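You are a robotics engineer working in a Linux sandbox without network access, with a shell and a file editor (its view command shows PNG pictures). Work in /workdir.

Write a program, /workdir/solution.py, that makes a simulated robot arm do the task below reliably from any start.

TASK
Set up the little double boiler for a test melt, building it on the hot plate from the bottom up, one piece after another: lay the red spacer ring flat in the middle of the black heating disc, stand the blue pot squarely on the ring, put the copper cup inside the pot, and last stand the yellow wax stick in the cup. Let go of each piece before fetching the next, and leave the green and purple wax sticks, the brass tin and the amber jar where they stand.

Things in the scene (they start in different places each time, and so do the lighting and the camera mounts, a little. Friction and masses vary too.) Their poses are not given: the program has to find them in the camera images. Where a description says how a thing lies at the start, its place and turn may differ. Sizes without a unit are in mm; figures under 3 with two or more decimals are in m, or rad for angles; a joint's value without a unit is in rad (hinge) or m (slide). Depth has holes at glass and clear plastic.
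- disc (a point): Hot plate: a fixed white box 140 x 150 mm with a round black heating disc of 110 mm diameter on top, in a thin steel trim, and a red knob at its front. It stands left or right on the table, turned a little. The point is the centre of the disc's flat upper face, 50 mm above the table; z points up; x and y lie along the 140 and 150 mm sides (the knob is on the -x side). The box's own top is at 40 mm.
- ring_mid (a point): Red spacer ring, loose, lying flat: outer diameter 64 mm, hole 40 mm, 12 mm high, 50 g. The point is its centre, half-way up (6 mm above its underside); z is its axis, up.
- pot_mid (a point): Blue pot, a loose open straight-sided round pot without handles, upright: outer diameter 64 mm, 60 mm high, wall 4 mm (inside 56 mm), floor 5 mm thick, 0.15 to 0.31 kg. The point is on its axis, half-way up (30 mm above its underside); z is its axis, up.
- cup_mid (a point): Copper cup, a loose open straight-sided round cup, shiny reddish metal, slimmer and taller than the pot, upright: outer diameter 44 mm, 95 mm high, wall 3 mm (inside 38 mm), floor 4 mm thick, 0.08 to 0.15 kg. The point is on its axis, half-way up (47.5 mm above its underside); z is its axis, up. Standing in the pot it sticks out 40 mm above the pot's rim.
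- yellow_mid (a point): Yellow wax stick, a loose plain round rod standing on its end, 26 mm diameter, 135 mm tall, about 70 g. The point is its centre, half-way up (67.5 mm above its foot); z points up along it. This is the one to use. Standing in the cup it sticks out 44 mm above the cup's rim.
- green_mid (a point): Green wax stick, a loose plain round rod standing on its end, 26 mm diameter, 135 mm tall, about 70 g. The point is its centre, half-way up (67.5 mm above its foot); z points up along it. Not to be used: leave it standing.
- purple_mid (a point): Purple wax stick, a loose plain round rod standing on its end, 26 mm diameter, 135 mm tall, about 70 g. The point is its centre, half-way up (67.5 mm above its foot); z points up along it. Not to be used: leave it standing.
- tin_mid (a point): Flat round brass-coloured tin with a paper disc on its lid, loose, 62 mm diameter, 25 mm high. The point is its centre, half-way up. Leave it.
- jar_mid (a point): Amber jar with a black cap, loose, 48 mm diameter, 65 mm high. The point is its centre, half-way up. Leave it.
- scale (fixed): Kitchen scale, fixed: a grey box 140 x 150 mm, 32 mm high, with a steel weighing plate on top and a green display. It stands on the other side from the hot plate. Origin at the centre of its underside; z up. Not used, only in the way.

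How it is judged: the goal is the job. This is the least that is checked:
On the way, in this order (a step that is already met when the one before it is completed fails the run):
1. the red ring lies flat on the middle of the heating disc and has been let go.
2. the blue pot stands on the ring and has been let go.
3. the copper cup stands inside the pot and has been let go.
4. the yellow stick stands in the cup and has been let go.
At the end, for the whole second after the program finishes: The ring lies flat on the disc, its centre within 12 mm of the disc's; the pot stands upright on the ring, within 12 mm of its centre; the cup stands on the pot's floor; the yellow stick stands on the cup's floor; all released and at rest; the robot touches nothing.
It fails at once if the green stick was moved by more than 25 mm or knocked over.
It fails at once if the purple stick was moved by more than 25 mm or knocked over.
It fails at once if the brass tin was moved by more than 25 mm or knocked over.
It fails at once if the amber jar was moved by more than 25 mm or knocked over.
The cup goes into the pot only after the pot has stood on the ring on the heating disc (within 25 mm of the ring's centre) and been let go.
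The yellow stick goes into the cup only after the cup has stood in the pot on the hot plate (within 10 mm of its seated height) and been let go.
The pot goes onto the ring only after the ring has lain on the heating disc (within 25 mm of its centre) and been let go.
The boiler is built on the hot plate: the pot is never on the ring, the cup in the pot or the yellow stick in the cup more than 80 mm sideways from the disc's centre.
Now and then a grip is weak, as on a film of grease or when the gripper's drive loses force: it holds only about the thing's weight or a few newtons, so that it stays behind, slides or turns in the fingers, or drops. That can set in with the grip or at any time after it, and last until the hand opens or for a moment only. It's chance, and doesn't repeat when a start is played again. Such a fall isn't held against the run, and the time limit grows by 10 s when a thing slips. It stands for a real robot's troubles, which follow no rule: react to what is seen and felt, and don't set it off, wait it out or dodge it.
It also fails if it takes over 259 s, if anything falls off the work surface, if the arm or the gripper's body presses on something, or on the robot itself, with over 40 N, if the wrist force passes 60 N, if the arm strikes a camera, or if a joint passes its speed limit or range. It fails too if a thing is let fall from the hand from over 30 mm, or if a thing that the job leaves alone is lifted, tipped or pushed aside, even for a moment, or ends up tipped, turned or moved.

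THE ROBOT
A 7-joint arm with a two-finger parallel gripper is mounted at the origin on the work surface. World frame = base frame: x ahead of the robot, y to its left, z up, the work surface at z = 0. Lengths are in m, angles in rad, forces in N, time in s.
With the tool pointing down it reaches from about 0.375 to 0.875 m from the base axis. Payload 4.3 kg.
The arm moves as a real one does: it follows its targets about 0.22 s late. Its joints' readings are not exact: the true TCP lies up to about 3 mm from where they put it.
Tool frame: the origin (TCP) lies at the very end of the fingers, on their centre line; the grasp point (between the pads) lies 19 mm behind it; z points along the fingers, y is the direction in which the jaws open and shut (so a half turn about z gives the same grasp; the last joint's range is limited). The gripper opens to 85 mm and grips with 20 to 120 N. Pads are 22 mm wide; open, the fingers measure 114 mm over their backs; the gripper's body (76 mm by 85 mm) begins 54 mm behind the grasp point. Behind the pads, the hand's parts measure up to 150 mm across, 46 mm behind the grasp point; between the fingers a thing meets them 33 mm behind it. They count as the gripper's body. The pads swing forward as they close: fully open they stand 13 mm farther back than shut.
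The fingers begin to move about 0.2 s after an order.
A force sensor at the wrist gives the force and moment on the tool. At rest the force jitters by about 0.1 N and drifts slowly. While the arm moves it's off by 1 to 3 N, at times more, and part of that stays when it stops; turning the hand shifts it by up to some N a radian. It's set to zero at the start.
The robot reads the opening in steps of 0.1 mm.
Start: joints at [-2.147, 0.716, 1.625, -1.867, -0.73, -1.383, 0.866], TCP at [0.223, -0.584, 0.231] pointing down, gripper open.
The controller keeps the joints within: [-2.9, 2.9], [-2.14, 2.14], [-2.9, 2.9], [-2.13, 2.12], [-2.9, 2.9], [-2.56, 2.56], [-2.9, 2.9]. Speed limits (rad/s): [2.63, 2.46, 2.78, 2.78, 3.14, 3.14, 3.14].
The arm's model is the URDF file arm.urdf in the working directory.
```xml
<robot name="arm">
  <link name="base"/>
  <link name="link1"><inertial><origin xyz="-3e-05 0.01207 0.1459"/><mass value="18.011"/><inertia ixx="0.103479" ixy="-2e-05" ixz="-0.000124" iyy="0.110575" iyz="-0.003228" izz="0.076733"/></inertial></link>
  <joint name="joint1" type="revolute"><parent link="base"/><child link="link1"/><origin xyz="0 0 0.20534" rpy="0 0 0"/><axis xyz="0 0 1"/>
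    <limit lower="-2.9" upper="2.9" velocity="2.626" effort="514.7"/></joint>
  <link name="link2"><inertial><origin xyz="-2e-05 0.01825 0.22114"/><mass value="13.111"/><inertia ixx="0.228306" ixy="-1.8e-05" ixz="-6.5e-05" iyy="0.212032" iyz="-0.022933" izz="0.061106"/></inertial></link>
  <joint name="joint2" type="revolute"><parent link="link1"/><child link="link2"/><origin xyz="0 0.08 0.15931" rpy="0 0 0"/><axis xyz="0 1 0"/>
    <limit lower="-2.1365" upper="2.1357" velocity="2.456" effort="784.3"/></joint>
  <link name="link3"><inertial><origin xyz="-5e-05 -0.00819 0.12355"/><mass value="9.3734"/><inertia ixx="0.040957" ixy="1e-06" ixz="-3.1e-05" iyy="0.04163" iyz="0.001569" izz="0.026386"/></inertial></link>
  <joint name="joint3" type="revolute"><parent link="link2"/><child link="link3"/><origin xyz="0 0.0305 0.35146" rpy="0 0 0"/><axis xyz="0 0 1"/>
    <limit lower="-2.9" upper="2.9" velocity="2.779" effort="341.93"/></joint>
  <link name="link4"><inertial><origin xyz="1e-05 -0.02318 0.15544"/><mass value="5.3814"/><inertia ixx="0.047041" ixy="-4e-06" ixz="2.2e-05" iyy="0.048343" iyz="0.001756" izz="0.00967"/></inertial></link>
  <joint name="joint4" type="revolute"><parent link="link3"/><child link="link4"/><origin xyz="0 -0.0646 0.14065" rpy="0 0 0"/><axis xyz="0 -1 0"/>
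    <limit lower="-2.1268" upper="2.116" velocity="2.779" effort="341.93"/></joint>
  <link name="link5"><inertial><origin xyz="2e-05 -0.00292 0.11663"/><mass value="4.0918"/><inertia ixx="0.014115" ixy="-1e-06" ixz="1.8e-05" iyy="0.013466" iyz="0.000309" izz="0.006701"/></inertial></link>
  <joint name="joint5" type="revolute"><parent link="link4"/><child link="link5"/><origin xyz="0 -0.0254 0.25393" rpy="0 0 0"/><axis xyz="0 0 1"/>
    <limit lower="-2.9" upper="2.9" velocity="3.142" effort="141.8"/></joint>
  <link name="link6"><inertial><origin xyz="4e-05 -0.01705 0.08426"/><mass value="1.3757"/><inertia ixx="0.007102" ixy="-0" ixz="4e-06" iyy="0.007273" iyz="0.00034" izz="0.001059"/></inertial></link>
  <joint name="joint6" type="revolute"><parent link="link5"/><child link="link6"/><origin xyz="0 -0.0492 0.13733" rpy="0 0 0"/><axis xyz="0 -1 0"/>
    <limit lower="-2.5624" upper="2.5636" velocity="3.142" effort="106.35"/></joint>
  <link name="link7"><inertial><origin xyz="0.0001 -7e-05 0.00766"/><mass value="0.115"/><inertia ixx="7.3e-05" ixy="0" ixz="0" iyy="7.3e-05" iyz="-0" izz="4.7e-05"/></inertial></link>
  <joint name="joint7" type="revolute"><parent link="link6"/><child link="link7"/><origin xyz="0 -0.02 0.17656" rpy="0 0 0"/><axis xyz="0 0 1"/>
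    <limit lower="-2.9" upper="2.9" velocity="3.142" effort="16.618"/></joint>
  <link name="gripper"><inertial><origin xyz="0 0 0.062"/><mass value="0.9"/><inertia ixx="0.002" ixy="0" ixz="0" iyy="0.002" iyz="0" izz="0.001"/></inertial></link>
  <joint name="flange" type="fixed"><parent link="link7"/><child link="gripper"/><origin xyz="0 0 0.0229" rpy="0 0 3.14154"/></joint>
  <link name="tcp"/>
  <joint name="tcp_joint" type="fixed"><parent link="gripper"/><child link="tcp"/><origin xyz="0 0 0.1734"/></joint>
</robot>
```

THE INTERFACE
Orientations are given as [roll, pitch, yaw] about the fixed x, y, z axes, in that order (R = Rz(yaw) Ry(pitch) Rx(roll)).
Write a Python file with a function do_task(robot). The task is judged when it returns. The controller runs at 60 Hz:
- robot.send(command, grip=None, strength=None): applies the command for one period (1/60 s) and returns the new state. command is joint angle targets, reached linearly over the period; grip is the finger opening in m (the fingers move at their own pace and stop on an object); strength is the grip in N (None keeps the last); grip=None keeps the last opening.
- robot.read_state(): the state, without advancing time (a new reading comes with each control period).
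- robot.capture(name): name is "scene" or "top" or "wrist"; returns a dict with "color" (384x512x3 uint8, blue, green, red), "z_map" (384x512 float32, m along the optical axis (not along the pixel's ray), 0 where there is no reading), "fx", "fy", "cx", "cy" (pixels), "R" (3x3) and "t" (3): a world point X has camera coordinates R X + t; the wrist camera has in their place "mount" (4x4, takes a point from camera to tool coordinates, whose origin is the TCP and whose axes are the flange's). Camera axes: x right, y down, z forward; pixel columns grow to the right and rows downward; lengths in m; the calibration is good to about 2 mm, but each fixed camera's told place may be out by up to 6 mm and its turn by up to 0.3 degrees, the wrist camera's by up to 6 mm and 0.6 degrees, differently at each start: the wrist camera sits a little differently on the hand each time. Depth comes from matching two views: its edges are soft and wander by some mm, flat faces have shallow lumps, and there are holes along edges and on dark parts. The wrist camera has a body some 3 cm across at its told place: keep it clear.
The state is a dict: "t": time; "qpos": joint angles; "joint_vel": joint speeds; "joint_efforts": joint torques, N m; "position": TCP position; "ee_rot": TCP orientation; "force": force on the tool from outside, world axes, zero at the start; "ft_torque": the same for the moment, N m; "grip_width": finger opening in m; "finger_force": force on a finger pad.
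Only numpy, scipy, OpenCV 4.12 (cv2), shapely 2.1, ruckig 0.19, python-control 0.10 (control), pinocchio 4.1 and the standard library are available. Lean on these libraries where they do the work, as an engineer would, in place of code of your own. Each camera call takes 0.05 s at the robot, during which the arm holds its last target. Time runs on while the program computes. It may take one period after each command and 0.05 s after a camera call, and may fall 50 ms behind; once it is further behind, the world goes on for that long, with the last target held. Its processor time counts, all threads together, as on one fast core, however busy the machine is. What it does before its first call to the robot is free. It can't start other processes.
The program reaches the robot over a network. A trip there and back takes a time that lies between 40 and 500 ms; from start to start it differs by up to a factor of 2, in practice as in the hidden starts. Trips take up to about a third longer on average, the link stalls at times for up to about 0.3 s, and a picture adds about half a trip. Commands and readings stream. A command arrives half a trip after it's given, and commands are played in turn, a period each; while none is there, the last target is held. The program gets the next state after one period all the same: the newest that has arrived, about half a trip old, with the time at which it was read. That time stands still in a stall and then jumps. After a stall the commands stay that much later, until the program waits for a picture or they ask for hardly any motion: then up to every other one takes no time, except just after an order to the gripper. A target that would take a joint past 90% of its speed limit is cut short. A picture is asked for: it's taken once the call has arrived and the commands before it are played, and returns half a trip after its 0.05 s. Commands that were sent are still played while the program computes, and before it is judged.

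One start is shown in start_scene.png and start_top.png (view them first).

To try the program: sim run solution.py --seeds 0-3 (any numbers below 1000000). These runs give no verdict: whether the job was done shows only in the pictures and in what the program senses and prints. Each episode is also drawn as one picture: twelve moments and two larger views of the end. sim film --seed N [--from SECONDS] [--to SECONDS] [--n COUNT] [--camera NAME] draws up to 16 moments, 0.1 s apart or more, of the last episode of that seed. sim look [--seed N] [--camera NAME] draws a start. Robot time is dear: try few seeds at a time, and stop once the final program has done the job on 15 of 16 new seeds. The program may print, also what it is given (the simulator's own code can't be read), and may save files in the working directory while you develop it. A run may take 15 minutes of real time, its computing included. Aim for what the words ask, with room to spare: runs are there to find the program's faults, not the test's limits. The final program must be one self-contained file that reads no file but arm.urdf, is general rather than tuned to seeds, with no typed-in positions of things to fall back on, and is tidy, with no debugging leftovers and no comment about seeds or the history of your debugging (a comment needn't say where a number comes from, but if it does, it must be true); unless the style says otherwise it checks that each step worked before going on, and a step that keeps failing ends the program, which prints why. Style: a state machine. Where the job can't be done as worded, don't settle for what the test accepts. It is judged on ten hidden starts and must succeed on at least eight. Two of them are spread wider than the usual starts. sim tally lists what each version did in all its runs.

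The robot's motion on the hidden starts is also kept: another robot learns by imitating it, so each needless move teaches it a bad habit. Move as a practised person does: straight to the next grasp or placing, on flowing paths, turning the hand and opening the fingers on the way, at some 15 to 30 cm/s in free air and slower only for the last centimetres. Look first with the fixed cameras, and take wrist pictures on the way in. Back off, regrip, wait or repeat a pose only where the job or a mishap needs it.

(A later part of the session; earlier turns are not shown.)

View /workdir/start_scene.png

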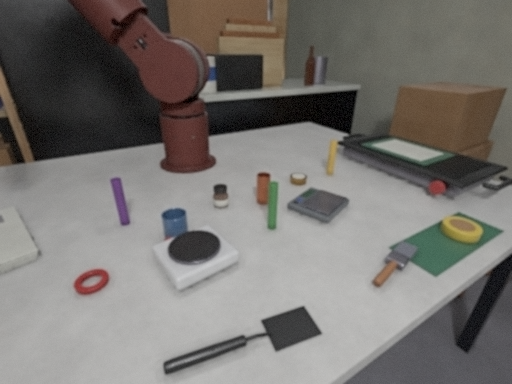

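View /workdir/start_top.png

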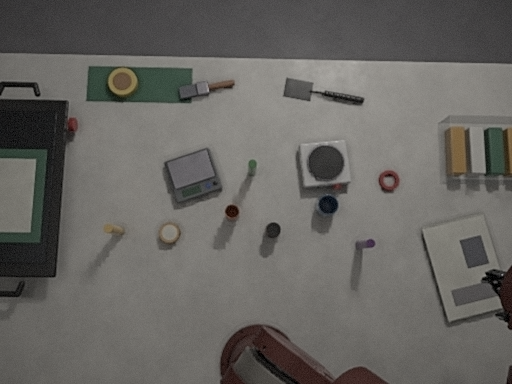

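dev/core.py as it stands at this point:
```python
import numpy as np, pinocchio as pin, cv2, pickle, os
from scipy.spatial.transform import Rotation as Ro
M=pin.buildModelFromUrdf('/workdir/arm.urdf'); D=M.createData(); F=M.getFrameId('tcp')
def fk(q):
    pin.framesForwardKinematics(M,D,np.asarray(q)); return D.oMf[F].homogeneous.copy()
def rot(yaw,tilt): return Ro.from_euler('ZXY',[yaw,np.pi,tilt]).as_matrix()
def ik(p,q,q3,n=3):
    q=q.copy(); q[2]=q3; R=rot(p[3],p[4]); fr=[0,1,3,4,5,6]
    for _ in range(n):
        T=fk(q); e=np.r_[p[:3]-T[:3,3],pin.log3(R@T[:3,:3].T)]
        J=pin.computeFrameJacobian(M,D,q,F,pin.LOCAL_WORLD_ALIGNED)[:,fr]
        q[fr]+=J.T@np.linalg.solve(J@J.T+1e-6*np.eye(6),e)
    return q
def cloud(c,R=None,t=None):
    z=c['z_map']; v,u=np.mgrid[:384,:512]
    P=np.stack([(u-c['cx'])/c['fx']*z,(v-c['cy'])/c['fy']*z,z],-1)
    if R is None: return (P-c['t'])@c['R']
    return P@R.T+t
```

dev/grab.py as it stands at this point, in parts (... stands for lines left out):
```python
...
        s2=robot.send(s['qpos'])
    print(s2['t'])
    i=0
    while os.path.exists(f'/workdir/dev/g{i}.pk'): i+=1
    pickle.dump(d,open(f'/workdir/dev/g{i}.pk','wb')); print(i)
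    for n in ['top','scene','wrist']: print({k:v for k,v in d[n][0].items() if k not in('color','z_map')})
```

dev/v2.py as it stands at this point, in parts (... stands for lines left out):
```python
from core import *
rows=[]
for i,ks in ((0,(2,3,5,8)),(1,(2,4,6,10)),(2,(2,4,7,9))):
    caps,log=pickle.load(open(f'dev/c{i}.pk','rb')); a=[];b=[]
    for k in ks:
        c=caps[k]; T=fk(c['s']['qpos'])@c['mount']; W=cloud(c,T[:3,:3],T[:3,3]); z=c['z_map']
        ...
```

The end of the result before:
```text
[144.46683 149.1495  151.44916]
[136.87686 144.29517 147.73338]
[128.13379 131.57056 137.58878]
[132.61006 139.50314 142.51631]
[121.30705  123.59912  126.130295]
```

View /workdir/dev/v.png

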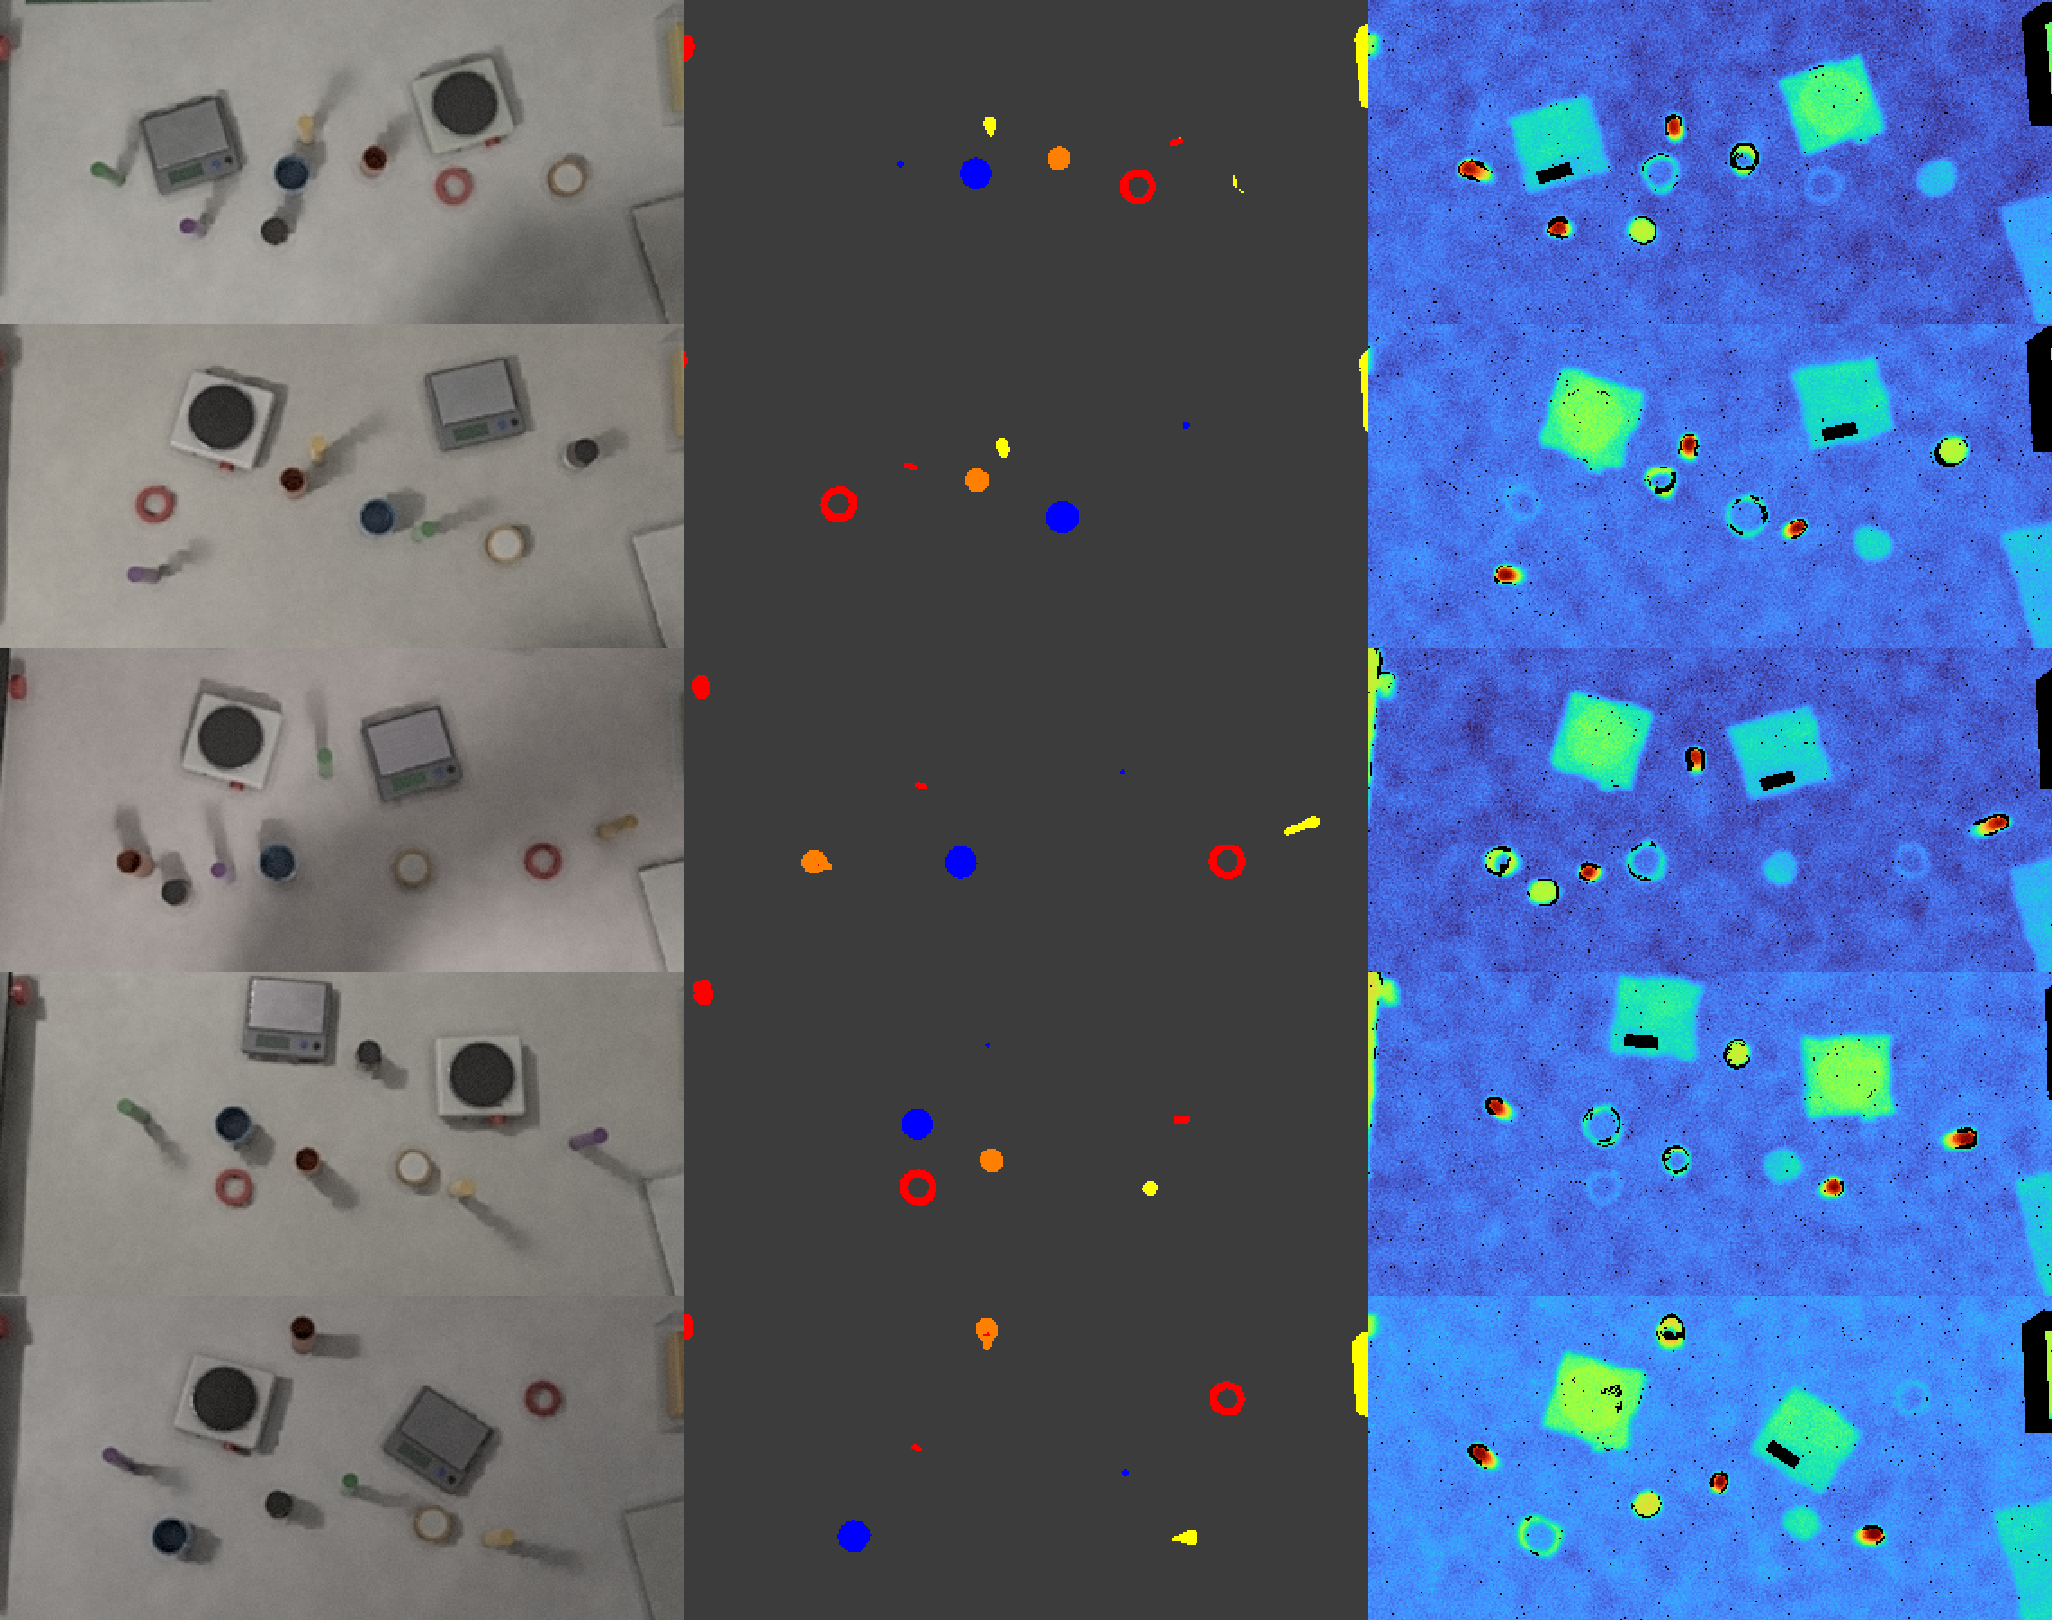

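```bash
cd /workdir; cat > solution.py <<'E'
"""Build the double boiler on the hot plate: ring, pot, cup, yellow stick.

The top camera finds the pieces and the obstacles. The wrist camera, calibrated
on the finger pads and the table, measures each piece on the way in, measures it
again in the hand together with its seat, and checks it once it is let go.
Boiler, at the end of the file, is the state machine that runs the job.

A hand pose is (x, y, z, yaw, tilt); tilt is a turn about the jaws' axis.
"""
import os
from dataclasses import dataclass, replace
from enum import Enum, auto

import cv2
import numpy as np
import pinocchio as pin
import ruckig
from scipy.interpolate import CubicSpline
from scipy.ndimage import uniform_filter1d
from scipy.optimize import least_squares
from scipy.spatial import ConvexHull
from scipy.spatial.transform import Rotation

PERIOD = 1 / 60
UP = np.array([0.0, 0.0, 1.0])

JOINT_RANGE = np.array([2.9, 2.14, 2.9, 2.12, 2.9, 2.56, 2.9]) - 0.03
JOINT_SPEED = 1.3           # rad/s, planned peak of any joint
ELBOW_SWIVEL = -0.6         # joint 3; lets the hand reach the table close to the base
INNER_RADIUS = 0.38         # paths keep this far from the base axis
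TRAVEL_SPEED, DESCENT_SPEED, TOUCH_SPEED = 0.27, 0.15, 0.035
TOUCH_LENGTH = 0.012        # the slow last stretch of a descent

FULL_OPENING = 0.085
PAD_CENTRE = 0.019          # grasp point, behind the TCP
PAD_SIDE = 0.0113           # the pad's face towards the wrist camera
GRIP_FORCE = 30.0
BLOCKED_FORCE = 10.0

DISC_HEIGHT, DISC_RADIUS, BOX_HEIGHT = 0.050, 0.055, 0.040
MAX_TRIES = 5               # per piece


class GiveUp(Exception):
    """The job cannot go on; the message says why."""


def norm(v):
    return np.linalg.norm(v, axis=-1)


def transform(frame, points):
    return points @ frame[:3, :3].T + frame[:3, 3]


def disk(radius):
    """A round kernel, radius in pixels."""
    size = 2 * int(round(radius)) + 1
    return cv2.getStructuringElement(cv2.MORPH_ELLIPSE, (size, size))


def thin(points, count):
    return points[::max(1, len(points) // count)]


# ---------------------------------------------------------------- the pieces

@dataclass(frozen=True)
class Kind:
    name: str
    radius: float
    height: float
    bore: float         # inside radius, 0 if solid
    floor: float        # thickness of the floor, 0 if there is none
    hues: tuple         # degrees
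    grasp_depth: float  # from the top down to the TCP
    play: float         # how far from the middle of its seat it may end up

    @property
    def opening(self):
        return min(FULL_OPENING, 2 * self.radius + 0.022)


RING = Kind("ring", 0.032, 0.012, 0.020, 0.0, (-25, 8), 0.0145, 0.007)
POT = Kind("pot", 0.032, 0.060, 0.028, 0.005, (190, 240), 0.040, 0.007)
CUP = Kind("cup", 0.022, 0.095, 0.019, 0.004, (6, 28), 0.034, 0.009)
STICK = Kind("stick", 0.013, 0.135, 0.0, 0.0, (30, 62), 0.036, 0.009)
ORDER = (RING, POT, CUP, STICK)


@dataclass(frozen=True)
class Piece:
    """A piece in some frame: the centre of its underside and its axis."""
    kind: Kind
    foot: np.ndarray
    axis: np.ndarray

    @property
    def top(self):
        return self.foot + self.kind.height * self.axis

    @property
    def middle(self):
        return (self.foot + self.top) / 2

    @property
    def lean(self):
        return np.arccos(np.clip(self.axis[2], -1, 1))

    @property
    def seat(self):
        """Where the next piece's foot belongs."""
        return self.foot + (self.kind.floor or self.kind.height) * self.axis

    def moved(self, frame):
        return Piece(self.kind, transform(frame, self.foot), frame[:3, :3] @ self.axis)

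    def cross_axes(self):
        first = np.cross(self.axis, np.eye(3)[np.argmin(abs(self.axis))])
        first /= norm(first)
        return np.array([first, np.cross(self.axis, first)])

    def outline(self, rings=2):
        """Points on the outer wall, in rings from the foot to the top."""
        angle = np.linspace(0, 2 * np.pi, 16, endpoint=False)
        ring = self.kind.radius * np.c_[np.cos(angle), np.sin(angle)] @ self.cross_axes()
        return np.vstack([centre + ring for centre in np.linspace(self.foot, self.top, rings)])

    def surface_distance(self, points, eye):
        """Distance of each point from those surfaces that face the eye."""
        kind = self.kind
        along = (points - self.foot) @ self.axis
        outward = points - self.foot - np.outer(along, self.axis)
        radial = norm(outward)
        wall = np.full(len(points), kind.radius)
        if kind.bore:
            wall[np.einsum("ij,ij->i", outward, eye - points) < 0] = kind.bore
        faces = [(kind.height, kind.bore, kind.radius), (kind.floor, 0, kind.bore if kind.floor else 0)]
        if (eye - self.foot) @ self.axis < 0:
            faces = [(0, 0 if kind.floor else kind.bore, kind.radius)]
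        distances = [np.hypot(radial - wall, along - np.clip(along, 0, kind.height))]
        distances += [np.hypot(along - level, radial - np.clip(radial, inner, outer))
                      for level, inner, outer in faces]
        return np.min(distances, axis=0)


def standing(kind, x, y, z=0.0):
    return Piece(kind, np.array([x, y, z]), UP)


# ---------------------------------------------------------------- seeing

class View:
    """One picture: a world point and a white-balanced colour for every pixel."""

    def __init__(self, shot, frame, white=None):
        self.shot = shot
        self.valid = shot["z_map"] > 0
        rows, cols = np.indices(self.valid.shape)
        rays = np.dstack([(cols - shot["cx"]) / shot["fx"], (rows - shot["cy"]) / shot["fy"],
                          np.ones(rows.shape)])
        self.local = rays * shot["z_map"][..., None]
        self.set_frame(frame)
        colour = cv2.GaussianBlur(shot["color"].astype(np.float32), (0, 0), 0.9)
        table = self.table_mask()
        self.white = np.median(colour[table][::10], axis=0) if table.sum() > 5000 else white
        hsv = cv2.cvtColor(colour / self.white, cv2.COLOR_BGR2HSV)
        self.hue, self.saturation, self.value = cv2.split(hsv)

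    def set_frame(self, frame):
        self.frame, self.eye = frame, frame[:3, 3]
        self.points = transform(frame, self.local)

    def table_mask(self):
        x, y, z = np.moveaxis(self.points, -1, 0)
        return self.valid & (abs(z) < 0.015) & (x > 0.2) & (x < 0.85) & (abs(y) < 0.55)

    def table_plane(self):
        """The table's slopes along x and y, and its height below the camera."""
        points = thin(self.points[self.table_mask()], 1500)
        basis = np.c_[points[:, :2] - self.eye[:2], np.ones(len(points))]
        return least_squares(lambda plane: basis @ plane - points[:, 2],
                             [0, 0, np.median(points[:, 2])], loss="cauchy", f_scale=0.002).x

    def coloured(self, kind):
        low, high = kind.hues
        return ((self.hue - low) % 360 < high - low) & (self.saturation > 0.2) & (self.value > 0.06)

    def silhouette(self, piece, margin):
        """The pixels that a piece covers, grown by a margin in pixels."""
        local = transform(np.linalg.inv(self.frame), piece.outline())
        shot = self.shot
        pixels = local[:, :2] / local[:, 2:] * [shot["fx"], shot["fy"]] + [shot["cx"], shot["cy"]]
        mask = np.zeros(self.valid.shape, np.uint8)
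        cv2.fillConvexPoly(mask, cv2.convexHull(np.round(pixels).astype(np.int32)), 1)
        return cv2.dilate(mask, disk(margin)) > 0


def top_view(shot):
    """A top picture, shifted so that the table lies at z = 0."""
    frame = np.eye(4)
    frame[:3, :3], frame[:3, 3] = shot["R"].T, -shot["R"].T @ shot["t"]
    view = View(shot, frame)
    frame[2, 3] -= np.median(view.points[view.table_mask()][:, 2])
    view.set_frame(frame)
    return view


def in_workspace(points):
    reach = norm(points[..., :2])
    return (points[..., 0] > 0.1) & (reach > 0.27) & (reach < 0.9) & (points[..., 2] < 0.24)


def blobs(view, kind):
    """The points of each patch of the kind's colour in the top view."""
    mask = cv2.morphologyEx(view.coloured(kind).astype(np.uint8), cv2.MORPH_CLOSE, disk(1))
    count, labels, stats, _ = cv2.connectedComponentsWithStats(mask)
    usable = view.valid & in_workspace(view.points)
    for label in range(1, count):
        area = stats[label, cv2.CC_STAT_AREA]
        if 25 < area < 1500:
            patch = labels == label
            if (patch & usable).sum() > 0.3 * area:
                yield patch, view.points[patch & usable]


def spot_standing(view, kind):
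    """The piece that stands on the table and best matches the kind, or None."""
    best, best_score = None, 0.25
    for patch, points in blobs(view, kind):
        if abs(np.percentile(points[:, 2], 95) - 0.85 * kind.height) > 0.012 + 0.45 * kind.height:
            continue
        x, y = np.median(points[:, :2], axis=0)
        pixels = view.local[patch & view.valid]
        rays = (pixels / pixels[:, 2:]) @ view.frame[:3, :3].T
        if kind.bore:
            # Depth is poor on a thin rim, so use the outline of the opening.
            ray = rays.mean(axis=0)
            x, y, _ = view.eye + ray * (0.8 * kind.height - view.eye[2]) / ray[2]
        else:
            x, y = np.median(points[points[:, 2] > points[:, 2].max() - 0.03][:, :2], axis=0)
        piece = standing(kind, x, y)
        expected = view.silhouette(piece, 0)
        score = (expected & patch).sum() / (expected | patch).sum()
        if score > best_score:
            best, best_score = piece, score
    return best


def spot_disc(view):
    """The centre of the dark round plateau on the white box, or None."""
    pixels_per_metre = view.shot["fx"] / (view.eye[2] - DISC_HEIGHT)
    radius = norm(np.moveaxis(np.mgrid[-26:27, -26:27], 0, -1)) / pixels_per_metre
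    inside, around = radius < DISC_RADIUS, (radius > 0.059) & (radius < 0.068)

    def mean(image, region):
        return cv2.filter2D(image.astype(np.float32), -1, region.astype(np.float32) / region.sum())

    def misfit(level):
        return np.where(view.valid, np.minimum(abs(view.points[..., 2] - level), 0.04), 0.01)

    height_error = mean(misfit(DISC_HEIGHT), inside) + mean(misfit(BOX_HEIGHT), around)
    score = mean(view.value, around) - mean(view.value, inside) - 60 * height_error
    score[~(view.valid & in_workspace(view.points))] = -np.inf
    best = np.unravel_index(np.argmax(score), score.shape)
    if height_error[best] > 0.02:
        return None
    return np.r_[view.points[best][:2], DISC_HEIGHT]


def measure_disc(view, guess):
    """The disc's centre from the step at its edge in a wrist view, or None."""
    points = view.points[view.valid]
    points = points[(norm(points[:, :2] - guess[:2]) < 0.08) & (abs(points[:, 2] - guess[2]) < 0.015)]
    face = points[norm(points[:, :2] - guess[:2]) < 0.045]
    if len(face) < 200:
        return None
    level = np.median(face[:, 2])
    edge = thin(points[abs(points[:, 2] - (level - 0.005)) < 0.0015], 500)[:, :2]
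    if len(edge) < 60:
        return None
    circle = np.r_[guess[:2], DISC_RADIUS]
    for scale in (0.005, 0.001):
        fit = least_squares(lambda c: np.r_[norm(edge - c[:2]) - c[2], 3 * (c[2] - DISC_RADIUS)],
                            circle, loss="cauchy", f_scale=scale)
        circle = fit.x
    if np.mean(abs(fit.fun) < 0.0025) < 0.5 or abs(circle[2] - DISC_RADIUS) > 0.006:
        return None
    return np.r_[circle[:2], level]


def piece_points(view, guess, reach):
    """Points of the piece's colour within some reach of where it is expected."""
    mask = cv2.erode(view.coloured(guess.kind).astype(np.uint8), disk(2)) > 0
    points = thin(view.points[mask & view.valid], 6000)
    return thin(points[guess.surface_distance(points, view.eye) < reach], 500)


def fit_piece(points, eye, start, stiffness):
    """Fit a piece's pose to points. Returns it and the share of points that lie on it.

    The stiffness ties the axis to that of the start.
    """
    across, half = start.cross_axes(), start.kind.height / 2

    def pose(x):
        axis = start.axis + 20 * x[3:] @ across
        axis /= norm(axis)
        return Piece(start.kind, start.middle + x[:3] - half * axis, axis)

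    def residuals(x):
        pull = np.repeat(stiffness * x[3:] / 10, 100)
        return 1000 * np.r_[pose(x).surface_distance(points, eye), pull]

    x = np.zeros(5)
    for scale in (5.0, 1.0):
        x = least_squares(residuals, x, loss="cauchy", f_scale=scale, x_scale=0.005,
                          max_nfev=12, ftol=1e-3).x
    piece = pose(x)
    return piece, np.mean(piece.surface_distance(points, eye) < 0.002)


def best_fit(points, eye, starts, stiffness):
    """The first fit that is very good, else the best fair one, else None."""
    best, best_share = None, 0.6
    for start in starts:
        piece, share = fit_piece(points, eye, start, stiffness)
        if share > best_share:
            best, best_share = piece, share
        if share > 0.88:
            break
    return best


def measure_standing(view, guess, reach=0.025, stiffness=3.0):
    """A piece that stands close to the guess, or None."""
    points = piece_points(view, guess, reach)
    if len(points) < 60:
        return None
    level = np.percentile(points[:, 2], 97)
    rim = points[abs(points[:, 2] - level) < 0.005]
    x, y = np.percentile(rim[:, :2], [2, 98], axis=0).mean(axis=0)
    starts = [standing(guess.kind, x, y, level - guess.kind.height), guess]
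    return best_fit(points, view.eye, starts, stiffness)


def measure_held(view, guess):
    """The piece in the hand, which may have slid down from the guess, or None."""
    points = piece_points(view, guess, 0.04)
    if len(points) < 60:
        return None
    starts = [replace(guess, foot=guess.foot - slide * guess.axis) for slide in (0, 0.01, 0.02, 0.03)]
    return best_fit(points, view.eye, starts, 0.3)


def calibrate_wrist(view, hand, width):
    """The wrist camera's mount, corrected on the table's plane and the finger pads."""
    slope_x, slope_y, level = view.table_plane()
    frame = view.frame.copy()
    frame[:3, :3] = Rotation.from_rotvec([-slope_y, slope_x, 0]).as_matrix() @ frame[:3, :3]
    frame[2, 3] -= level
    mount = np.linalg.inv(hand) @ frame

    points = transform(mount, view.local[view.valid])
    pads = thin(points[(abs(points[:, 2] + pad_setback(width) + 0.017) < 0.009)
                       & (abs(points[:, 0]) < 0.022)
                       & (abs(abs(points[:, 1]) - width / 2) < 0.016)], 800)

    def distances(shift):
        x, y = pads[:, 0] + shift[0], abs(pads[:, 1] + shift[1]) - width / 2
        return np.minimum(np.hypot(y, x - np.clip(x, -PAD_SIDE, PAD_SIDE)),
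                          np.hypot(x - PAD_SIDE, y - np.clip(y, 0, 0.007)))

    if len(pads) < 100:
        raise GiveUp("the wrist camera does not see the finger pads")
    grid = np.mgrid[-0.009:0.0091:0.0015, -0.009:0.0091:0.0015].reshape(2, -1).T
    start = min(grid, key=lambda shift: np.minimum(distances(shift), 0.002).sum())
    mount[:2, 3] += least_squares(distances, start, loss="cauchy", f_scale=0.0005, x_scale=0.001).x
    return mount


# ---------------------------------------------------------------- keeping clear

def hand_frame(pose):
    frame = np.eye(4)
    frame[:3, :3] = pin.rpy.rpyToMatrix(np.pi, -pose[4], pose[3])
    frame[:3, 3] = pose[:3]
    return frame


def pad_setback(width):
    """How far the fingertips stand behind the TCP: they swing on 57 mm links."""
    shut = -0.103
    return 0.057 * (np.cos(shut) - np.cos(np.arcsin(np.sin(shut) + width / 2 / 0.057)))


def hand_points(width, camera):
    """Points on the outline of the fingers, hand, wrist and camera, in tool axes."""
    def level(back, half_x, half_y, x=0.0, y=0.0):
        xs = np.linspace(-half_x, half_x, int(half_x / 0.009) + 2)
        ys = np.linspace(-half_y, half_y, int(half_y / 0.009) + 2)
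        return [(x + a, y + b, -back) for a in xs for b in ys]

    tip, backs = pad_setback(width), width / 2 + 0.015
    knuckles = 0.075 - 0.13 * (FULL_OPENING - width)
    points = level(tip, 0.012, backs) + level(tip + 0.02, 0.012, backs)
    points += level(tip + 0.036, 0.02, (backs + knuckles) / 2) + level(0.06, 0.02, knuckles)
    points += level(0.073, 0.038, 0.043) + level(0.1, 0.02, knuckles) + level(0.12, 0.04, 0.043)
    points += level(-camera[2] - 0.02, 0.022, 0.022, camera[0], camera[1])
    points += level(0.17, 0.05, 0.05) + level(0.25, 0.065, 0.065) + level(0.35, 0.08, 0.08)
    return np.array(points)


class Terrain:
    """A height map of the table top."""
    CELL, ORIGIN, SHAPE = 0.003, np.array([-0.1, -0.9]), (400, 600)

    def __init__(self, heights):
        self.heights = heights
        self.grown = {}

    @classmethod
    def seen(cls, view, pieces):
        """Everything in the top view but the given pieces and the arm."""
        keep = view.valid & (view.points[..., 2] > 0.016) & (view.points[..., 2] < 0.17)
        keep &= norm(view.points[..., :2]) > 0.2
        for piece in pieces:
            keep &= ~view.silhouette(piece, 4)
        keep = cv2.morphologyEx(keep.astype(np.uint8), cv2.MORPH_OPEN, np.ones((2, 2), np.uint8)) > 0
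        points = view.points[keep & view.valid]
        heights = np.zeros(cls.SHAPE, np.float32)
        np.maximum.at(heights, cls.cells(points), points[:, 2])
        return cls(cv2.dilate(heights, disk(1)))

    @classmethod
    def cells(cls, points):
        index = np.round((points[..., :2] - cls.ORIGIN) / cls.CELL).astype(int)
        return tuple(np.moveaxis(np.clip(index, 0, np.subtract(cls.SHAPE, 1)), -1, 0))

    def plus(self, pieces):
        heights = self.heights.copy()
        for piece in pieces:
            outline, layer = piece.outline(), np.zeros_like(heights)
            corners = np.column_stack(self.cells(outline)[::-1]).astype(np.int32)
            cv2.fillConvexPoly(layer, cv2.convexHull(corners), float(outline[:, 2].max()))
            heights = np.maximum(heights, layer)
        return Terrain(heights)

    def under(self, points, margin):
        """The greatest height within a sideways margin of each point."""
        if margin not in self.grown:
            self.grown[margin] = cv2.dilate(self.heights, disk(margin / self.CELL))
        return self.grown[margin][self.cells(points)]

    def safe_height(self, pose, body):
        """The lowest z at which the body passes well clear at the pose's place and turn."""
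        points = transform(hand_frame(pose), body)
        return pose[2] + np.max(self.under(points, 0.024) + 0.028 - points[:, 2])

    def clearance(self, pose, body, ground):
        """The sideways gap, up to 30 mm, to whatever rises above the ground level."""
        points = transform(hand_frame(pose), body)
        gap = -0.006
        for margin in (0.0, 0.003, 0.006, 0.012, 0.018, 0.024, 0.03):
            if np.any(self.under(points, margin) > np.maximum(points[:, 2] - 0.006, ground + 0.015)):
                break
            gap = margin
        return gap


def resample(poses, step=0.004):
    """The polyline through the poses at even steps; a radian counts as 12 cm."""
    poses = np.asarray(poses)
    length = np.r_[0, np.cumsum(norm(np.diff(poses, axis=0) * [1, 1, 1, 0.12, 0.2]) + 1e-9)]
    at = np.linspace(0, length[-1], max(int(length[-1] / step), 4))
    return np.column_stack([np.interp(at, length, column) for column in poses.T])


def round_corners(poses, window):
    """Smooth a polyline, keeping its ends and their directions."""
    poses = resample(poses)
    half = min(int(window / 0.008), len(poses) - 1)
    padded = np.pad(poses, ((half, half), (0, 0)), mode="reflect", reflect_type="odd")
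    return uniform_filter1d(padded, 2 * half + 1, axis=0)[half:len(padded) - half]


def arc_path(start, goal, terrain, body, rise=0.0):
    """The shortest rounded path over the terrain that first rises straight by `rise`."""
    share = np.linspace(0, 1, 41)
    line = start + np.outer(share, goal - start)
    reach = norm(line[:, :2])
    shortfall = max(0.0, min(INNER_RADIUS, reach[0], reach[-1]) - reach.min())
    if shortfall or abs(np.diff(np.arctan2(line[[0, -1], 1], line[[0, -1], 0]))[0]) > 1.2:
        line[:, :2] *= (np.linspace(reach[0], reach[-1], len(line)) / reach)[:, None]
    floor = np.maximum(line[:, 2], [terrain.safe_height(pose, body) for pose in line])
    floor[0] = max(floor[0], start[2] + rise)
    corners = np.r_[np.c_[share, floor], [[0, -1], [1, -1]]]
    hull = np.sort([i for i in ConvexHull(corners).vertices if i < len(share)])
    line[:, 2] = np.interp(share, share[hull], floor[hull])
    return round_corners(np.vstack([start, line, goal]), 0.08)


def descent_path(start, goal, straight):
    """A path that ends with a vertical stretch, lining up with it on the way down."""
    drop = start[2] - goal[2]
    share = np.linspace(0, 1, 60)
    blend = np.clip(share * drop / max(drop - straight, 0.3 * drop), 0, 1)
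    poses = start + np.outer(blend ** 2 * (3 - 2 * blend), goal - start)
    poses[:, 2] = start[2] - share * drop
    return resample(poses, 0.002)


# ---------------------------------------------------------------- moving

class Arm:
    """Kinematics and smooth streaming of joint targets."""

    def __init__(self, robot):
        self.model = pin.buildModelFromUrdf(os.path.join(os.path.dirname(__file__), "arm.urdf"))
        self.data = self.model.createData()
        self.tcp = self.model.getFrameId("tcp")
        self.robot = robot
        self.state = robot.read_state()
        self.q = np.array(self.state["qpos"])
        self.pose = np.r_[self.state["position"], self.state["ee_rot"][2], 0.0]

    def frame(self, q=None):
        """The tool frame at q, or at the newest reading."""
        pin.framesForwardKinematics(self.model, self.data, self.state["qpos"] if q is None else q)
        return self.data.oMf[self.tcp].homogeneous

    def solve(self, poses, q=None):
        """Joint angles along a path, or None if the arm cannot follow it."""
        q = (self.q if q is None else q).copy()
        free, joints = [0, 1, 3, 4, 5, 6], []
        for pose, swivel in zip(poses, np.linspace(q[2], ELBOW_SWIVEL, len(poses))):
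            goal, q[2] = hand_frame(pose), swivel
            for _ in range(12):
                now = self.frame(q)
                error = np.r_[goal[:3, 3] - now[:3, 3], pin.log3(goal[:3, :3] @ now[:3, :3].T)]
                if error @ error < 1e-11:
                    break
                jacobian = pin.computeFrameJacobian(self.model, self.data, q, self.tcp,
                                                    pin.LOCAL_WORLD_ALIGNED)[:, free]
                q[free] += jacobian.T @ np.linalg.solve(jacobian @ jacobian.T + 1e-6 * np.eye(6), error)
            if error @ error > 1e-7 or np.any(abs(q) > JOINT_RANGE):
                return None
            joints.append(q.copy())
        return np.array(joints)

    def send(self, q, grip=None):
        self.q = q
        self.state = self.robot.send(q, grip, GRIP_FORCE)

    def hold(self, seconds, grip=None, until=None):
        """Stand still for a time, or until a condition is met. Returns whether it was."""
        for _ in range(round(seconds / PERIOD)):
            self.send(self.q, grip)
            if until and until():
                return True
        return False

    def arrived(self):
        return norm(self.state["position"] - self.pose[:3]) < 0.0015

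    def follow(self, poses, speed, touch=False, grip=None, grip_after=0.0, abort=None):
        """Run a path. Returns False if `abort` turned true and the arm braked on the way.

        With `touch` the last stretch is slow. The grip is ordered `grip_after` metres along.
        """
        joints = self.solve(poses)
        if joints is None:
            raise GiveUp(f"the arm cannot reach {np.round(poses[-1], 3)}")
        steps = np.maximum(norm(np.diff(poses[:, :3], axis=0)),
                           abs(np.diff(joints, axis=0)).max(axis=1) * speed / JOINT_SPEED)
        along = np.r_[0, np.cumsum(steps + 1e-9)]
        joints_at, pose_at = CubicSpline(along, joints), CubicSpline(along, poses)
        legs = [(along[-1], speed, 0.0)]
        if touch and along[-1] > 2 * TOUCH_LENGTH:
            legs = [(along[-1] - TOUCH_LENGTH, speed, TOUCH_SPEED), (along[-1], TOUCH_SPEED, 0.0)]
        elif touch:
            legs = [(along[-1], TOUCH_SPEED, 0.0)]

        timer, order, step = ruckig.Ruckig(1, PERIOD), ruckig.InputParameter(1), ruckig.OutputParameter(1)
        order.max_acceleration, order.max_jerk = [0.7], [4.0]
        for end, top_speed, end_speed in legs:
            order.target_position, order.target_velocity = [end], [end_speed]
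            order.max_velocity = [top_speed]
            result, braking = ruckig.Result.Working, False
            while result == ruckig.Result.Working:
                result = timer.update(order, step)
                step.pass_to_input(order)
                done = min(step.new_position[0], along[-1])
                self.pose = pose_at(done)
                self.send(joints_at(done), grip if done >= grip_after else None)
                if abort and not braking and abort():
                    braking = True
                    order.control_interface = ruckig.ControlInterface.Velocity
                    order.target_velocity, order.max_jerk = [0.0], [10.0]
            if braking:
                return False
        return True

    def capture(self, camera):
        shot = self.robot.capture(camera)
        self.state = self.robot.read_state()
        return shot


# ---------------------------------------------------------------- the job

class State(Enum):
    SURVEY = auto()
    APPROACH = auto()
    GRASP = auto()
    CARRY = auto()
    LOWER = auto()
    RELEASE = auto()
    WITHDRAW = auto()
    DONE = auto()


class Boiler:
    """The state machine. Each state's method does its part, checks it and names the next state."""

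    def __init__(self, robot):
        self.arm = Arm(robot)
        self.stage = 0          # index into ORDER of the piece in work
        self.tries = dict.fromkeys(ORDER, 0)
        self.pieces = {}        # last known pose of each piece that is not in the hand
        self.held = None        # the piece in the hand, in tool axes
        self.disc = self.fixed = self.white = self.mount = None
        self.camera = np.array([0.077, -0.008, -0.143])
        self.seat = None
        self.rise = 0.0         # how far the hand must go straight up to be free

    def run(self):
        handlers = {State.SURVEY: self.survey, State.APPROACH: self.approach,
                    State.GRASP: self.grasp, State.CARRY: self.carry, State.LOWER: self.lower,
                    State.RELEASE: self.release, State.WITHDRAW: self.withdraw}
        state = State.SURVEY
        try:
            while state is not State.DONE:
                state = handlers[state]()
            self.say("the boiler is built")
        except GiveUp as reason:
            self.say(f"giving up in {state.name} with the {self.kind.name}: {reason}")

    @property
    def kind(self):
        return ORDER[self.stage]

    def say(self, text):
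        print(f"{self.arm.state['t']:6.1f} s  {text}")

    def terrain(self, without=()):
        return self.fixed.plus([piece for kind, piece in self.pieces.items() if kind not in without])

    def body(self, width):
        points = hand_points(width, self.camera)
        if self.held:
            lowered = replace(self.held, foot=self.held.foot - 0.012 * self.held.axis)
            points = np.vstack([points, lowered.outline(4), lowered.foot])
        return points

    def look(self, settle=0.4):
        self.arm.hold(settle)
        shot = self.arm.capture("wrist")
        hand = self.arm.frame()
        if self.mount is None:
            view = View(shot, hand @ shot["mount"], self.white)
            self.mount = calibrate_wrist(view, hand, self.arm.state["grip_width"])
            view.set_frame(hand @ self.mount)
            return view
        return View(shot, hand @ self.mount, self.white)

    def dropped(self):
        return self.arm.state["grip_width"] < 2 * self.kind.radius - 0.006

    def choose_yaw(self, pose_for, terrain, ground):
        """The reachable pose with room around the hand and the least turn of it."""
        body = hand_points(self.kind.opening, self.camera)

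        def cost(pose):
            gap = terrain.clearance(pose, body, ground)
            return abs(pose[3] - self.arm.pose[3]) + 0.04 / max(gap + 0.006, 0.001) + 30 * (0.03 - gap)

        poses = [pose_for(self.arm.pose[3] + turn) for turn in np.radians(np.arange(-270, 271, 7.5))]
        for pose in sorted(poses, key=cost):
            high = pose + [0, 0, 0.1, 0, 0]
            joints = self.arm.solve(resample([self.arm.pose, [0.55, 0, 0.25, *pose[3:]], high, pose], 0.04))
            if joints is not None and abs(joints[-1, 6]) < 2.6:
                self.say(f"yaw {pose[3]:.2f} gap {terrain.clearance(pose, body, ground)}")
                return pose
        raise GiveUp("there is no reachable hand pose")

    def grasp_pose(self, piece, yaw):
        return np.r_[piece.top - self.kind.grasp_depth * UP, yaw, 0.0]

    def place_pose(self, seat, yaw):
        """The hand pose that stands the held piece upright on the seat."""
        pose = np.array([0, 0, 0, yaw, np.arctan2(-self.held.axis[0], -self.held.axis[2]) * -1])
        pose[:3] = seat - transform(hand_frame(pose), self.held.foot)
        return pose

    def survey(self):
        for _ in range(3):
            view = top_view(self.arm.capture("top"))
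            self.disc = spot_disc(view)
            self.pieces = {kind: spot_standing(view, kind) for kind in ORDER}
            missing = [kind.name for kind in ORDER if self.pieces[kind] is None]
            missing += ["disc"] * (self.disc is None)
            if not missing:
                self.white = view.white
                self.fixed = Terrain.seen(view, self.pieces.values())
                return State.APPROACH
        raise GiveUp(f"the top camera does not show: {', '.join(missing)}")

    def approach(self):
        kind, piece = self.kind, self.pieces[self.kind]
        self.tries[kind] += 1
        if self.tries[kind] > MAX_TRIES:
            raise GiveUp(f"it failed {MAX_TRIES} times")
        hover = self.choose_yaw(lambda yaw: self.grasp_pose(piece, yaw),
                                self.terrain(without=[kind]), piece.foot[2])
        terrain, body = self.terrain(), self.body(kind.opening)
        hover[2] = max(piece.top[2] + 0.055, terrain.safe_height(hover, body))
        self.arm.follow(arc_path(self.arm.pose, hover, terrain, body, self.rise), TRAVEL_SPEED,
                        grip=kind.opening, grip_after=self.rise)
        self.rise = 0.0
        view = self.look()
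        found = measure_standing(view, piece)
        if found is None:
            raise GiveUp("not found")
        self.say(f"{kind.name} off {np.round(1000 * (found.foot - piece.foot), 1)} axis {found.axis.round(3)} table {view.table_plane().round(4)}")
        self.pieces[kind] = found
        return State.GRASP

    def grasp(self):
        arm, kind, piece = self.arm, self.kind, self.pieces[self.kind]
        goal = self.grasp_pose(piece, arm.pose[3])
        arm.follow(descent_path(arm.pose, goal, kind.grasp_depth + 0.01), DESCENT_SPEED, touch=True)
        squeeze = 2 * kind.radius - 0.015
        arm.hold(3.0, squeeze, until=lambda: arm.state["finger_force"] > 0.6 * GRIP_FORCE or self.dropped())
        if self.dropped():
            raise GiveUp("missed")
        self.held = self.pieces.pop(kind).moved(np.linalg.inv(arm.frame()))
        return State.CARRY

    def carry(self):
        arm, kind = self.arm, self.kind
        support = self.pieces[ORDER[self.stage - 1]] if self.stage else None
        seat = support.seat if support else self.disc
        rim = support.top[2] if support else self.disc[2]
        hover = self.choose_yaw(lambda yaw: self.place_pose(seat, yaw),
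                                self.terrain(without=ORDER[:self.stage]), DISC_HEIGHT)
        terrain, body = self.terrain(), self.body(2 * kind.radius)
        hover[2] = max(hover[2] + rim - seat[2] + 0.042, terrain.safe_height(hover, body))
        if not arm.follow(arc_path(arm.pose, hover, terrain, body, 0.05), TRAVEL_SPEED, abort=self.dropped):
            raise GiveUp("dropped")
        view = self.look()
        hand = arm.frame()
        held = measure_held(view, self.held.moved(hand))
        if held is None:
            raise GiveUp("not in hand")
        held = held.moved(np.linalg.inv(hand))
        self.say(f"held {np.round(1000 * self.held.foot, 1)} -> {np.round(1000 * held.foot, 1)} axis {held.axis.round(3)}")
        self.held = held
        if support:
            found = measure_standing(view, support, 0.012)
            self.seat = found.seat
        else:
            self.seat = self.disc = measure_disc(view, self.disc)
        self.say(f"seat {np.round(1000 * self.seat, 1)} off {np.round(1000 * (self.seat - seat), 1)}")
        self.straight = rim - seat[2] + 0.012
        return State.LOWER

    def lower(self):
        arm = self.arm
        goal = self.place_pose(self.seat, arm.pose[3])
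        rest = arm.state["force"]
        arm.follow(descent_path(arm.pose, goal, self.straight), DESCENT_SPEED, touch=True)
        arm.hold(1.5, until=arm.arrived)
        arm.hold(0.5)
        self.say(f"force {np.round(arm.state['force'] - rest, 1)} err {np.round(1000 * (arm.state['position'] - goal[:3]), 1)}")
        return State.RELEASE

    def release(self):
        arm, kind = self.arm, self.kind
        expected = self.held.moved(arm.frame())
        self.held = None
        arm.hold(0.6, kind.opening)
        view = self.look(0)
        found = measure_standing(view, expected, 0.015)
        self.say(f"placed off {np.round(1000 * (found.foot - self.seat), 1)} axis {found.axis.round(3)} w {arm.state['grip_width']}")
        self.pieces[kind] = found
        self.rise = kind.grasp_depth + 0.035
        if kind is ORDER[-1]:
            return State.WITHDRAW
        self.stage += 1
        return State.APPROACH

    def withdraw(self):
        arm = self.arm
        arm.follow(resample([arm.pose, arm.pose + [0, 0, self.rise, 0, 0]]), TRAVEL_SPEED)
        arm.hold(1.5, until=arm.arrived)
        return State.DONE


def do_task(robot):
    Boiler(robot).run()
E
cat > dev/rec.py <<'E'
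import sys,os,pickle,traceback,numpy as np
sys.path.insert(0,'/workdir')
import solution as S
class Rec:
    def __init__(s,r): s.r=r; s.log=[]; s.caps=[]
    def read_state(s): return s.r.read_state()
    def send(s,q,g=None,f=None):
        st=s.r.send(q,g,f); s.log.append((np.array(q),g,st)); return st
    def capture(s,n):
        c=s.r.capture(n); s.caps.append((n,c,s.r.read_state(),len(s.log),s.b.mount,dict(s.b.pieces),s.b.held,s.b.stage,s.b.disc)); return c
def run(robot,cls):
    r=Rec(robot); r.b=cls(r)
    try: r.b.run()
    except Exception: print(traceback.format_exc())
    i=0
    while 1:
        try: f=open(f'/workdir/dev/r{i}.pk','xb'); break
        except FileExistsError: i+=1
    pickle.dump((r.caps,r.log),f); f.close(); print('rec',i)
def do_task(robot): run(robot,S.Boiler)
E
cat > dev/t1.py <<'E'
import sys,time; sys.path.insert(0,'/workdir')
from core import *
import solution as S
np.set_printoptions(precision=4,suppress=True,linewidth=200)
print(S.hand_frame([0,0,0,.3,.4])[:3,:3]-rot(.3,.4))
tops=[pickle.load(open(f'dev/g{i}.pk','rb'))['top'][0] for i in range(2)]+[pickle.load(open(f'dev/c{i}.pk','rb'))[0][0] for i in range(3)]
ims=[]
for c in tops:
    t=time.time(); v=S.top_view(c); d=S.spot_disc(v); P=[S.spot_standing(v,k) for k in S.ORDER]; print(d,[p and p.foot[:2] for p in P]); T=S.Terrain.seen(v,P); print(time.time()-t)
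    ims.append(cv2.applyColorMap(np.clip(T.plus(P).heights[110:320,110:490]/.15*255,0,255).astype('u1'),cv2.COLORMAP_TURBO)[::-1,::-1])
cv2.imwrite('dev/v.png',cv2.resize(np.vstack([np.hstack(ims[:3]),np.hstack(ims[2:])]),None,fx=1.6,fy=1.6,interpolation=0))
for i in range(3):
    caps,_=pickle.load(open(f'dev/c{i}.pk','rb'))
    for c in caps[3:9]:
        t=time.time();H=fk(c['s']['qpos']); v=S.View(c,H@c['mount']); m=S.calibrate_wrist(v,H,c['s']['grip_width']); v.set_frame(H@m)
        p=S.measure_standing(v,S.standing(S.RING,*H[:2,3])); print((m-c['mount'])[:3,3]*1e3,p.foot*1e3,p.axis,round(time.time()-t,2))
E
python3 dev/t1.py
```

View /workdir/dev/v.png

```text
[[0. 0. 0.]
 [0. 0. 0.]
 [0. 0. 0.]]
[ 0.596  -0.2017  0.05  ] [array([ 0.4565, -0.1829]), array([0.4808, 0.0972]), array([ 0.5007, -0.0463]), array([0.5462, 0.0707])]
1.6046404838562012
[0.6182 0.1972 0.05  ] [array([0.4768, 0.3176]), array([ 0.4495, -0.0642]), array([0.5114, 0.0781]), array([0.5575, 0.0322])]
1.3453803062438965
[0.6255 0.2074 0.05  ] [array([ 0.4223, -0.3374]), array([0.4132, 0.1234]), array([0.4083, 0.3616]), array([ 0.4756, -0.4465])]
0.7247114181518555
[ 0.5872 -0.2164  0.05  ] [array([0.3893, 0.2056]), array([0.4952, 0.2065]), array([0.4346, 0.0753]), array([ 0.393, -0.178])]
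0.49884843826293945
[0.6038 0.1976 0.05  ] [array([ 0.6236, -0.3604]), array([0.3687, 0.2833]), array([0.7143, 0.0672]), array([ 0.3761, -0.2609])]
0.3803219795227051
[-1.9073 -1.2691 -3.3211] [ 426.8802 -336.7647   -0.2014] [-0.0049 -0.0004  1.    ] 0.49
[-1.9553 -0.7145 -3.3792] [ 427.7509 -336.045    -0.1919] [-0.0017 -0.0025  1.    ] 0.3
[-2.0952 -1.1725 -3.2332] [ 427.4777 -336.8648   -0.2481] [0.001  0.0025 1.    ] 0.37
[-1.8274 -1.2464 -3.0011] [ 427.5816 -337.5954   -0.0221] [-0.0016 -0.0011  1.    ] 0.1
[-1.5211 -0.9069 -2.8678] [ 428.3573 -337.2318   -0.2383] [-0.0005  0.0015  1.    ] 0.22
[-1.4591 -0.9421 -2.8812] [ 428.9811 -337.0449   -0.161 ] [ 0.002  -0.0016  1.    ] 0.08
[-1.0072 -1.8253  2.6773] [387.2029 210.5884  -0.1901] [-0.0037 -0.0013  1.    ] 0.09
[-1.0184 -1.2244  2.779 ] [388.1557 210.9898   0.005 ] [-0.0034 -0.0072  1.    ] 0.08
[-1.1198 -1.5881  3.1127] [387.5166 211.3036  -0.1429] [0.0056 0.0011 1.    ] 0.11
[-0.6378 -1.7718  3.3373] [388.6104 211.0113  -0.232 ] [-0.0009 -0.0023  1.    ] 0.12
[-0.6957 -1.4506  3.4489] [388.5322 211.6831  -0.1095] [-0.0008 -0.002   1.    ] 0.11
[-0.7409 -1.3811  3.342 ] [388.6381 211.9409  -0.0317] [-0.0003 -0.0028  1.    ] 0.16
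[ 3.9923 -1.0484  2.0207] [ 617.1378 -362.7312   -0.1998] [-0.0024  0.0078  1.    ] 0.12
[ 4.1421 -0.6177  1.8762] [ 617.8626 -361.59     -0.1361] [ 0.0018 -0.003   1.    ] 0.14
[ 3.9309 -0.9286  1.7786] [ 617.4314 -362.0027   -0.1753] [-0.0017 -0.0008  1.    ] 0.12
[ 4.1522 -1.0562  2.2122] [ 617.9213 -362.7852   -0.2326] [-0.0019 -0.0013  1.    ] 0.11
[ 4.2631 -0.8299  2.2622] [ 617.7667 -361.7935   -0.3119] [ 0.0001 -0.003   1.    ] 0.14
[ 4.1997 -0.8856  2.2758] [ 618.3563 -361.8454   -0.2441] [-0.0008 -0.      1.    ] 0.09
```

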